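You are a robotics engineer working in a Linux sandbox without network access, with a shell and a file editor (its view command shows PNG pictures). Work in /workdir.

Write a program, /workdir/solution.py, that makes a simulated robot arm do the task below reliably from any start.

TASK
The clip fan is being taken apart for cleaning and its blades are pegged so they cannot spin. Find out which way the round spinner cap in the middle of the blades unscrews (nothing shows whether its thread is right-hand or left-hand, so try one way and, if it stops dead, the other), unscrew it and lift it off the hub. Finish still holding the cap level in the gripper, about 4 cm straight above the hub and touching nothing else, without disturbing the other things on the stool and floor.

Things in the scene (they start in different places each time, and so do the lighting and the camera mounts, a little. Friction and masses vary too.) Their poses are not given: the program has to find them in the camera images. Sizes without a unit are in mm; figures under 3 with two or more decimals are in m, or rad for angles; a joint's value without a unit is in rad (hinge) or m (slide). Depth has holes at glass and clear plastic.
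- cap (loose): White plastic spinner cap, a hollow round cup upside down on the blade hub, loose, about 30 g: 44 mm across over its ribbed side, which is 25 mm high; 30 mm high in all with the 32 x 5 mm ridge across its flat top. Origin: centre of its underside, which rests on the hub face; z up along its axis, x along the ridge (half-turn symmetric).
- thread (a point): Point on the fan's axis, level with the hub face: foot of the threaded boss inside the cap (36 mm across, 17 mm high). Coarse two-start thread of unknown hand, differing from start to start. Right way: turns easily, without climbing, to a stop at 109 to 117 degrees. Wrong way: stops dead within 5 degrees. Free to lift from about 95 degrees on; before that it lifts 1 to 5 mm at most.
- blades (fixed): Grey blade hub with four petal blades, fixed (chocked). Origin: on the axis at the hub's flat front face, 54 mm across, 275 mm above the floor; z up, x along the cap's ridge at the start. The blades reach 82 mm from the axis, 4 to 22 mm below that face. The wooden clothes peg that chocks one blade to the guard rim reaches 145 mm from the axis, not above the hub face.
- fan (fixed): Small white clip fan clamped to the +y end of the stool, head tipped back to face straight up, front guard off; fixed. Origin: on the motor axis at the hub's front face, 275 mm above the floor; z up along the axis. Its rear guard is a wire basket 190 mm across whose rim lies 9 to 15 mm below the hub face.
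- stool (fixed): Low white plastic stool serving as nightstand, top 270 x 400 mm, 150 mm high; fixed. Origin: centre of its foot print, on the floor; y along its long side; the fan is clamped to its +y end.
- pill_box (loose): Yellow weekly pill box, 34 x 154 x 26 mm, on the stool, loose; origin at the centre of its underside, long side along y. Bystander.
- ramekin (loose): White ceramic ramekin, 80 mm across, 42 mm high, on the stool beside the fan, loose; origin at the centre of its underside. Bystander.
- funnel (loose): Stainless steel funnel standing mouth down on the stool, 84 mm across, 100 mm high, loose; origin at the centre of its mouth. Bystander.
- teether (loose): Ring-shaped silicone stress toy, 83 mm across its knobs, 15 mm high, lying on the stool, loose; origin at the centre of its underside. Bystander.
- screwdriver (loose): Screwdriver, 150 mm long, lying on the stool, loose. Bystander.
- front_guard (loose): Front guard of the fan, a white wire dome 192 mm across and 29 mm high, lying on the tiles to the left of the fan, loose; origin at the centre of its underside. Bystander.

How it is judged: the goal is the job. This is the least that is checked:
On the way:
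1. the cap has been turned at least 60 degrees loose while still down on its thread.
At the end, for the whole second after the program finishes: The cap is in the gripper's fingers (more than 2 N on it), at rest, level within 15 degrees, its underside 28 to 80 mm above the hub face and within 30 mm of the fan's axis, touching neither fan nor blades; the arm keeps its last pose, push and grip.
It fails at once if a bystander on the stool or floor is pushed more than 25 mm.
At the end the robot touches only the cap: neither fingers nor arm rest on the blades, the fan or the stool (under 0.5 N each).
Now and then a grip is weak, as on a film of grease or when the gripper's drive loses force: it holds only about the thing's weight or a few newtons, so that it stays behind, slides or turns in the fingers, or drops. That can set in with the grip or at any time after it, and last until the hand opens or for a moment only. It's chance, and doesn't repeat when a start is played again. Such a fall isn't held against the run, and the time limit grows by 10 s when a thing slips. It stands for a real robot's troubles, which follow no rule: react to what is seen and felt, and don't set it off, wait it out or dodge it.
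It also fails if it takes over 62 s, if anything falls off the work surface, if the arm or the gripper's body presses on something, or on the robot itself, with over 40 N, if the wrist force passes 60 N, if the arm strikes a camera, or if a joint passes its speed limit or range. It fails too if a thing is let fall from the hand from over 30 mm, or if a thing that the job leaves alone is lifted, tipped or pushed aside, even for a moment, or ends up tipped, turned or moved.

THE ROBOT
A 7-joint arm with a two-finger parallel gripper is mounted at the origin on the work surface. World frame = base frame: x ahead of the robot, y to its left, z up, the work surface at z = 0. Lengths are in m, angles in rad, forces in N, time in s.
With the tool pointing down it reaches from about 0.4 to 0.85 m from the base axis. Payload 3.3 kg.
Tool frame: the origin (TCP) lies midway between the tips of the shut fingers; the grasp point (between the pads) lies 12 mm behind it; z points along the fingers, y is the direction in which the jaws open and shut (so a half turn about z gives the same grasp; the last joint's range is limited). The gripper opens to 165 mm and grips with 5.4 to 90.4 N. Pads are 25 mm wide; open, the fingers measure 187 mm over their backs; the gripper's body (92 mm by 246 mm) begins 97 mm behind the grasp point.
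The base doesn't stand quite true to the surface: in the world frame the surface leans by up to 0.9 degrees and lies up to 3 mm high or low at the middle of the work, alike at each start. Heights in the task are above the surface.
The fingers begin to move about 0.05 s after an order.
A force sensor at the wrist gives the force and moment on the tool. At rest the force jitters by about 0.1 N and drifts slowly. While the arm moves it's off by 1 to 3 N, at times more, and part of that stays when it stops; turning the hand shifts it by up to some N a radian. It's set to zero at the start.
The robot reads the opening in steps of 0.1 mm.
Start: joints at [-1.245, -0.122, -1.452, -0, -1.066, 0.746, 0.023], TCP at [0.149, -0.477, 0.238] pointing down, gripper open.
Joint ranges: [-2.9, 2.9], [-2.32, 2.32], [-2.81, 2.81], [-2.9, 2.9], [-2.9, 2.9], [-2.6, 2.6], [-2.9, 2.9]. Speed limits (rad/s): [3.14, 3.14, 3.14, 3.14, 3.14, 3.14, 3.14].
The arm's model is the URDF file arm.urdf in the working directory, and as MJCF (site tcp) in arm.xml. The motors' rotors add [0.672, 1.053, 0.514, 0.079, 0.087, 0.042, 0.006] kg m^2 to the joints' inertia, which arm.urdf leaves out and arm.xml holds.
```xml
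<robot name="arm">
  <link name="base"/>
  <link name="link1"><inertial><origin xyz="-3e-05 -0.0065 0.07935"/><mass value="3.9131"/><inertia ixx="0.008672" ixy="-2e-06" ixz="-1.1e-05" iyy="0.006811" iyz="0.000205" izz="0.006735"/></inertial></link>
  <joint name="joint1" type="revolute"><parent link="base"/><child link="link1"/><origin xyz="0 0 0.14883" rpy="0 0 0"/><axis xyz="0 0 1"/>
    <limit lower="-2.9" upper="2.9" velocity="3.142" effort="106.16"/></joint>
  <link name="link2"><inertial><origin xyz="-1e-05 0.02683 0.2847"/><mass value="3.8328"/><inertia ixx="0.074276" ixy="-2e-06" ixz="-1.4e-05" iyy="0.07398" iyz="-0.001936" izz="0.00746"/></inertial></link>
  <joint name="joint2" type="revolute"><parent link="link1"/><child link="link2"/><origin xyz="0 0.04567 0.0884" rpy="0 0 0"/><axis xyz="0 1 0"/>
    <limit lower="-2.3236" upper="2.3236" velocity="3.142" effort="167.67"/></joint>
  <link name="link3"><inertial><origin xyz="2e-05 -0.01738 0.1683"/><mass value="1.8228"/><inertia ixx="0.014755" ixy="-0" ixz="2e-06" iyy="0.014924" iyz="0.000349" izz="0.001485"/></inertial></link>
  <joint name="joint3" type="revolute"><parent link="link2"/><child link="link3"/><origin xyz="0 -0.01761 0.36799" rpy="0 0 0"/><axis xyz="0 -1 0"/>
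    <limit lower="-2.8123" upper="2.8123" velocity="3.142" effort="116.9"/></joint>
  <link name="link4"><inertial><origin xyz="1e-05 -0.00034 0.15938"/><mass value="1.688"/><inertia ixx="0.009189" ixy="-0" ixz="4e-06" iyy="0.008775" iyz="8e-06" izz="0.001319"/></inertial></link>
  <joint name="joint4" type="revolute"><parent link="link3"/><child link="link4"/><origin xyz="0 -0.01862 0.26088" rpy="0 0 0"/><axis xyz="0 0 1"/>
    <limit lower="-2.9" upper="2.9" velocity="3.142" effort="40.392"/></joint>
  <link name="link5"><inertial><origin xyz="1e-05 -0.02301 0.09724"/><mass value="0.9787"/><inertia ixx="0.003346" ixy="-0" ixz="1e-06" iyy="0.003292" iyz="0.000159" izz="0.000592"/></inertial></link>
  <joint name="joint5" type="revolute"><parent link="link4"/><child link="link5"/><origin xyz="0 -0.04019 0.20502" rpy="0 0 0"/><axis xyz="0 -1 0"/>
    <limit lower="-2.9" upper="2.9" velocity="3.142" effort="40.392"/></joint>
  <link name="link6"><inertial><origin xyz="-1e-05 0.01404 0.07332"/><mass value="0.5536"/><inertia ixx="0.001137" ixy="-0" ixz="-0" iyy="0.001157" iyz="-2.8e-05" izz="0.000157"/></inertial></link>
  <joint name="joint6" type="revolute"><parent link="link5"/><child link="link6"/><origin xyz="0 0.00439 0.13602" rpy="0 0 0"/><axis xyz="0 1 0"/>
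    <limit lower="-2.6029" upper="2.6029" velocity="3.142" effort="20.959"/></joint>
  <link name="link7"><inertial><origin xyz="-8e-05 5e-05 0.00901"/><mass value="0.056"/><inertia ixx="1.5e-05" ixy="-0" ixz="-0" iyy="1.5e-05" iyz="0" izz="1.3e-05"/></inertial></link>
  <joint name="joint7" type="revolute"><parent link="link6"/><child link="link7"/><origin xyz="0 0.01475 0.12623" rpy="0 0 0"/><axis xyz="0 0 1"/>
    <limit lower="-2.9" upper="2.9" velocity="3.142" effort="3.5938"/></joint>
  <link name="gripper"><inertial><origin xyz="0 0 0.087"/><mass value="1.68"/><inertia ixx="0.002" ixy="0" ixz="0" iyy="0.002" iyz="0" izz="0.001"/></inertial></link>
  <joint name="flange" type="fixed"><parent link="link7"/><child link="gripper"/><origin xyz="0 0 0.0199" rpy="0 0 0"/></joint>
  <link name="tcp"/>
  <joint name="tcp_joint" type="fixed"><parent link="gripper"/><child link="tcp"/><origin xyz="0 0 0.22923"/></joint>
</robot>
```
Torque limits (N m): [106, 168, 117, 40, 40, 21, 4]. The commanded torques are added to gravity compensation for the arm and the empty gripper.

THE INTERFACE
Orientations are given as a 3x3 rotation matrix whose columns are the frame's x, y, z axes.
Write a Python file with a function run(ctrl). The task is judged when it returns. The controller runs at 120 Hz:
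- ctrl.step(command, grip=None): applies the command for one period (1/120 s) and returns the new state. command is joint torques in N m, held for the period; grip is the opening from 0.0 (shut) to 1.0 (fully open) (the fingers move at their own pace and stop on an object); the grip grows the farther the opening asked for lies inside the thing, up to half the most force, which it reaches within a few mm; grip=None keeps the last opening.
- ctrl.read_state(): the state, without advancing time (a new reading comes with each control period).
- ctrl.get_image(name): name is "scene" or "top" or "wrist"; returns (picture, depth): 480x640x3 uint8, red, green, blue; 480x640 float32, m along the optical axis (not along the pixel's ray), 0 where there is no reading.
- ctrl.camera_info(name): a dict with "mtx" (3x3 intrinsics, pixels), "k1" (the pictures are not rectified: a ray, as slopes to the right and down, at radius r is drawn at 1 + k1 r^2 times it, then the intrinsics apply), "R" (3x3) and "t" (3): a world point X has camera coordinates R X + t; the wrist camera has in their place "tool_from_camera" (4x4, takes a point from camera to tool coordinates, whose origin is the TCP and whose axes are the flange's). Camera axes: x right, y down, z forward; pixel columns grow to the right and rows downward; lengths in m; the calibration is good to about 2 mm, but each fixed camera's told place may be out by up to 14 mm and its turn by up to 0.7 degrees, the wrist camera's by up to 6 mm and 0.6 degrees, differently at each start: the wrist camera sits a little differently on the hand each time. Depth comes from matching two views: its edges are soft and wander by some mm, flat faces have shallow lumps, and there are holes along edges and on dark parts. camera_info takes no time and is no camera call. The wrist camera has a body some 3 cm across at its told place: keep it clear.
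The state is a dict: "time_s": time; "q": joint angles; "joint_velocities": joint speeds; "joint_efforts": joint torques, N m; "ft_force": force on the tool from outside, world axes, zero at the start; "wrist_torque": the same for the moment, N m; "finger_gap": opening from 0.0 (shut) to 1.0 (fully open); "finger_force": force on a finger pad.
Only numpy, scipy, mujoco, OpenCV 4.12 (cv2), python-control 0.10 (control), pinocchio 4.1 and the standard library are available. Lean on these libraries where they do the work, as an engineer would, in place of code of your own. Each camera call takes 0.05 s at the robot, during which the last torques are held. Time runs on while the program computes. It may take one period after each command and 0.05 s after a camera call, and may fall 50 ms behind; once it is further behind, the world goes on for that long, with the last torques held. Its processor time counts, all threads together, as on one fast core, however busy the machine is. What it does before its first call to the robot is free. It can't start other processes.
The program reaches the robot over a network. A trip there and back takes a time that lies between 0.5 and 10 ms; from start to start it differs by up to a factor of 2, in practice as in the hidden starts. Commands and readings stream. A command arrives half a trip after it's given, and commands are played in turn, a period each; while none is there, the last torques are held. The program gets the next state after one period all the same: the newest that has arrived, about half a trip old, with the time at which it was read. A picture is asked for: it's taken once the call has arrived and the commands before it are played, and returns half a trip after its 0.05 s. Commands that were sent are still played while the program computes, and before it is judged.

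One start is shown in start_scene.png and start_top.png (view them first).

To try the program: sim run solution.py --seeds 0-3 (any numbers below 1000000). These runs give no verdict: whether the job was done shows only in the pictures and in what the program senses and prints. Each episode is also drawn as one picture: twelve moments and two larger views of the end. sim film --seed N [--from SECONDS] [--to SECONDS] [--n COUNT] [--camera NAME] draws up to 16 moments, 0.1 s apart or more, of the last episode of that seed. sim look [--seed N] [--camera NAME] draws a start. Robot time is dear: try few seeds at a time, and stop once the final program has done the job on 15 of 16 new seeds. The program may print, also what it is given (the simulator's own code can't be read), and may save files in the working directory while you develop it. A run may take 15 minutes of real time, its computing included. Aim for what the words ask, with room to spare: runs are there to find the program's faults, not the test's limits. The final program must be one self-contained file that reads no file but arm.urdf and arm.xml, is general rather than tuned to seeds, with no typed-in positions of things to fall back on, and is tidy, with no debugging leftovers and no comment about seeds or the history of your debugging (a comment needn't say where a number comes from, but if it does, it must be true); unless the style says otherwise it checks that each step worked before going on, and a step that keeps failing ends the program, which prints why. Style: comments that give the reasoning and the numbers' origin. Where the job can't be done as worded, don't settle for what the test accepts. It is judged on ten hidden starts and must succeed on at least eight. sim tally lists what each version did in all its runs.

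View /workdir/start_scene.png

View /workdir/start_top.png

```bash
cd /workdir; ls -la; cat arm.xml; sim --help; nproc; python -V
```

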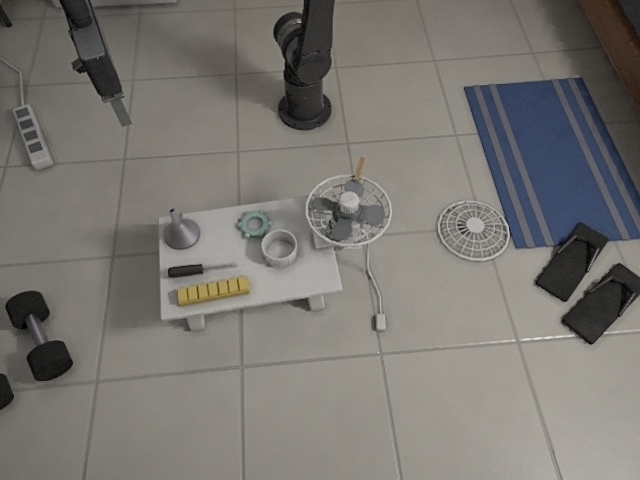

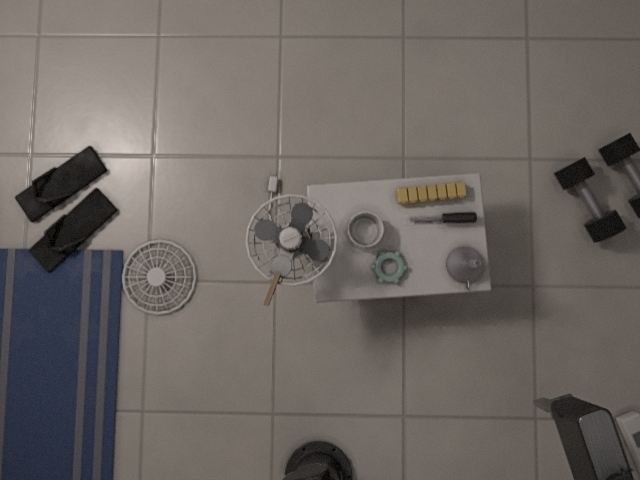

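```text
total 744
drwxr-xr-x  3 agent agent   4096 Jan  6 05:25 .
drwxr-xr-x 23 root  root    4096 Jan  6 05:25 ..
-rw-r--r--  1 agent agent   3474 Jan  1  1970 arm.urdf
-rw-r--r--  1 agent agent   2413 Jan  1  1970 arm.xml
drwxr-xr-x  2 agent agent   4096 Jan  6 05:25 pics
-rw-r--r--  1 agent agent 373228 Jan  1  1970 start_scene.png
-rw-r--r--  1 agent agent 363909 Jan  1  1970 start_top.png
<mujoco model="arm">
  <compiler angle="radian" eulerseq="XYZ"/>
  <worldbody>
    <body name="link1" pos="0 0 0.14883" euler="0 0 0">
      <joint name="joint1" axis="0 0 1" range="-2.9 2.9" armature="0.672"/>
      <inertial pos="-3e-05 -0.0065 0.07935" mass="3.9131" fullinertia="0.008672 0.006811 0.006735 -2e-06 -1.1e-05 0.000205"/>
      <body name="link2" pos="0 0.04567 0.0884" euler="0 0 0">
        <joint name="joint2" axis="0 1 0" range="-2.3236 2.3236" armature="1.05"/>
        <inertial pos="-1e-05 0.02683 0.2847" mass="3.8328" fullinertia="0.074276 0.07398 0.00746 -2e-06 -1.4e-05 -0.001936"/>
        <body name="link3" pos="0 -0.01761 0.36799" euler="0 0 0">
          <joint name="joint3" axis="0 -1 0" range="-2.8123 2.8123" armature="0.514"/>
          <inertial pos="2e-05 -0.01738 0.1683" mass="1.8228" fullinertia="0.014755 0.014924 0.001485 -0 2e-06 0.000349"/>
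          <body name="link4" pos="0 -0.01862 0.26088" euler="0 0 0">
            <joint name="joint4" axis="0 0 1" range="-2.9 2.9" armature="0.079"/>
            <inertial pos="1e-05 -0.00034 0.15938" mass="1.688" fullinertia="0.009189 0.008775 0.001319 -0 4e-06 8e-06"/>
            <body name="link5" pos="0 -0.04019 0.20502" euler="0 0 0">
              <joint name="joint5" axis="0 -1 0" range="-2.9 2.9" armature="0.0869"/>
              <inertial pos="1e-05 -0.02301 0.09724" mass="0.9787" fullinertia="0.003346 0.003292 0.000592 -0 1e-06 0.000159"/>
              <body name="link6" pos="0 0.00439 0.13602" euler="0 0 0">
                <joint name="joint6" axis="0 1 0" range="-2.6029 2.6029" armature="0.0418"/>
                <inertial pos="-1e-05 0.01404 0.07332" mass="0.5536" fullinertia="0.001137 0.001157 0.000157 -0 -0 -2.8e-05"/>
                <body name="link7" pos="0 0.01475 0.12623" euler="0 0 0">
                  <joint name="joint7" axis="0 0 1" range="-2.9 2.9" armature="0.0065"/>
                  <inertial pos="-8e-05 5e-05 0.00901" mass="0.056" fullinertia="1.5e-05 1.5e-05 1.3e-05 -0 -0 0"/>
                  <body name="gripper" pos="0 0 0.0199" euler="0 0 0">
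                    <inertial pos="0 0 0.087" mass="1.68" diaginertia="0.002 0.002 0.001"/>
                    <site name="tcp" pos="0 0 0.22923"/>
                  </body>
                </body>
              </body>
            </body>
          </body>
        </body>
      </body>
    </body>
  </worldbody>
</mujoco>usage: sim [-h] {run,look,film,tally} ...

positional arguments:
  {run,look,film,tally}

options:
  -h, --help            show this help message and exit
4
Python 3.13.15
```

```bash
cd /workdir; sim run --help; sim look --help; sim film --help; sim tally; ls pics; sim look --seed 1 --camera wrist; sim look --seed 2 --camera top;  sim look --seed 3 --camera top
```

```text
usage: sim run [-h] [--seeds SEEDS] [--film] program

positional arguments:
  program

options:
  -h, --help     show this help message and exit
  --seeds SEEDS
  --film
usage: sim look [-h] [--seed SEED] [--camera CAMERA]

options:
  -h, --help       show this help message and exit
  --seed SEED
  --camera CAMERA
usage: sim film [-h] [--seed SEED] [--from START] [--to STOP] [--n N]
                [--camera CAMERA]

options:
  -h, --help       show this help message and exit
  --seed SEED
  --from START
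  --to STOP
  --n N
  --camera CAMERA
no runs yet
picture: /workdir/pics/look_1.png
picture: /workdir/pics/look_2.png
picture: /workdir/pics/look_3.png
```

View /workdir/pics/look_1.png

View /workdir/pics/look_2.png

View /workdir/pics/look_3.png

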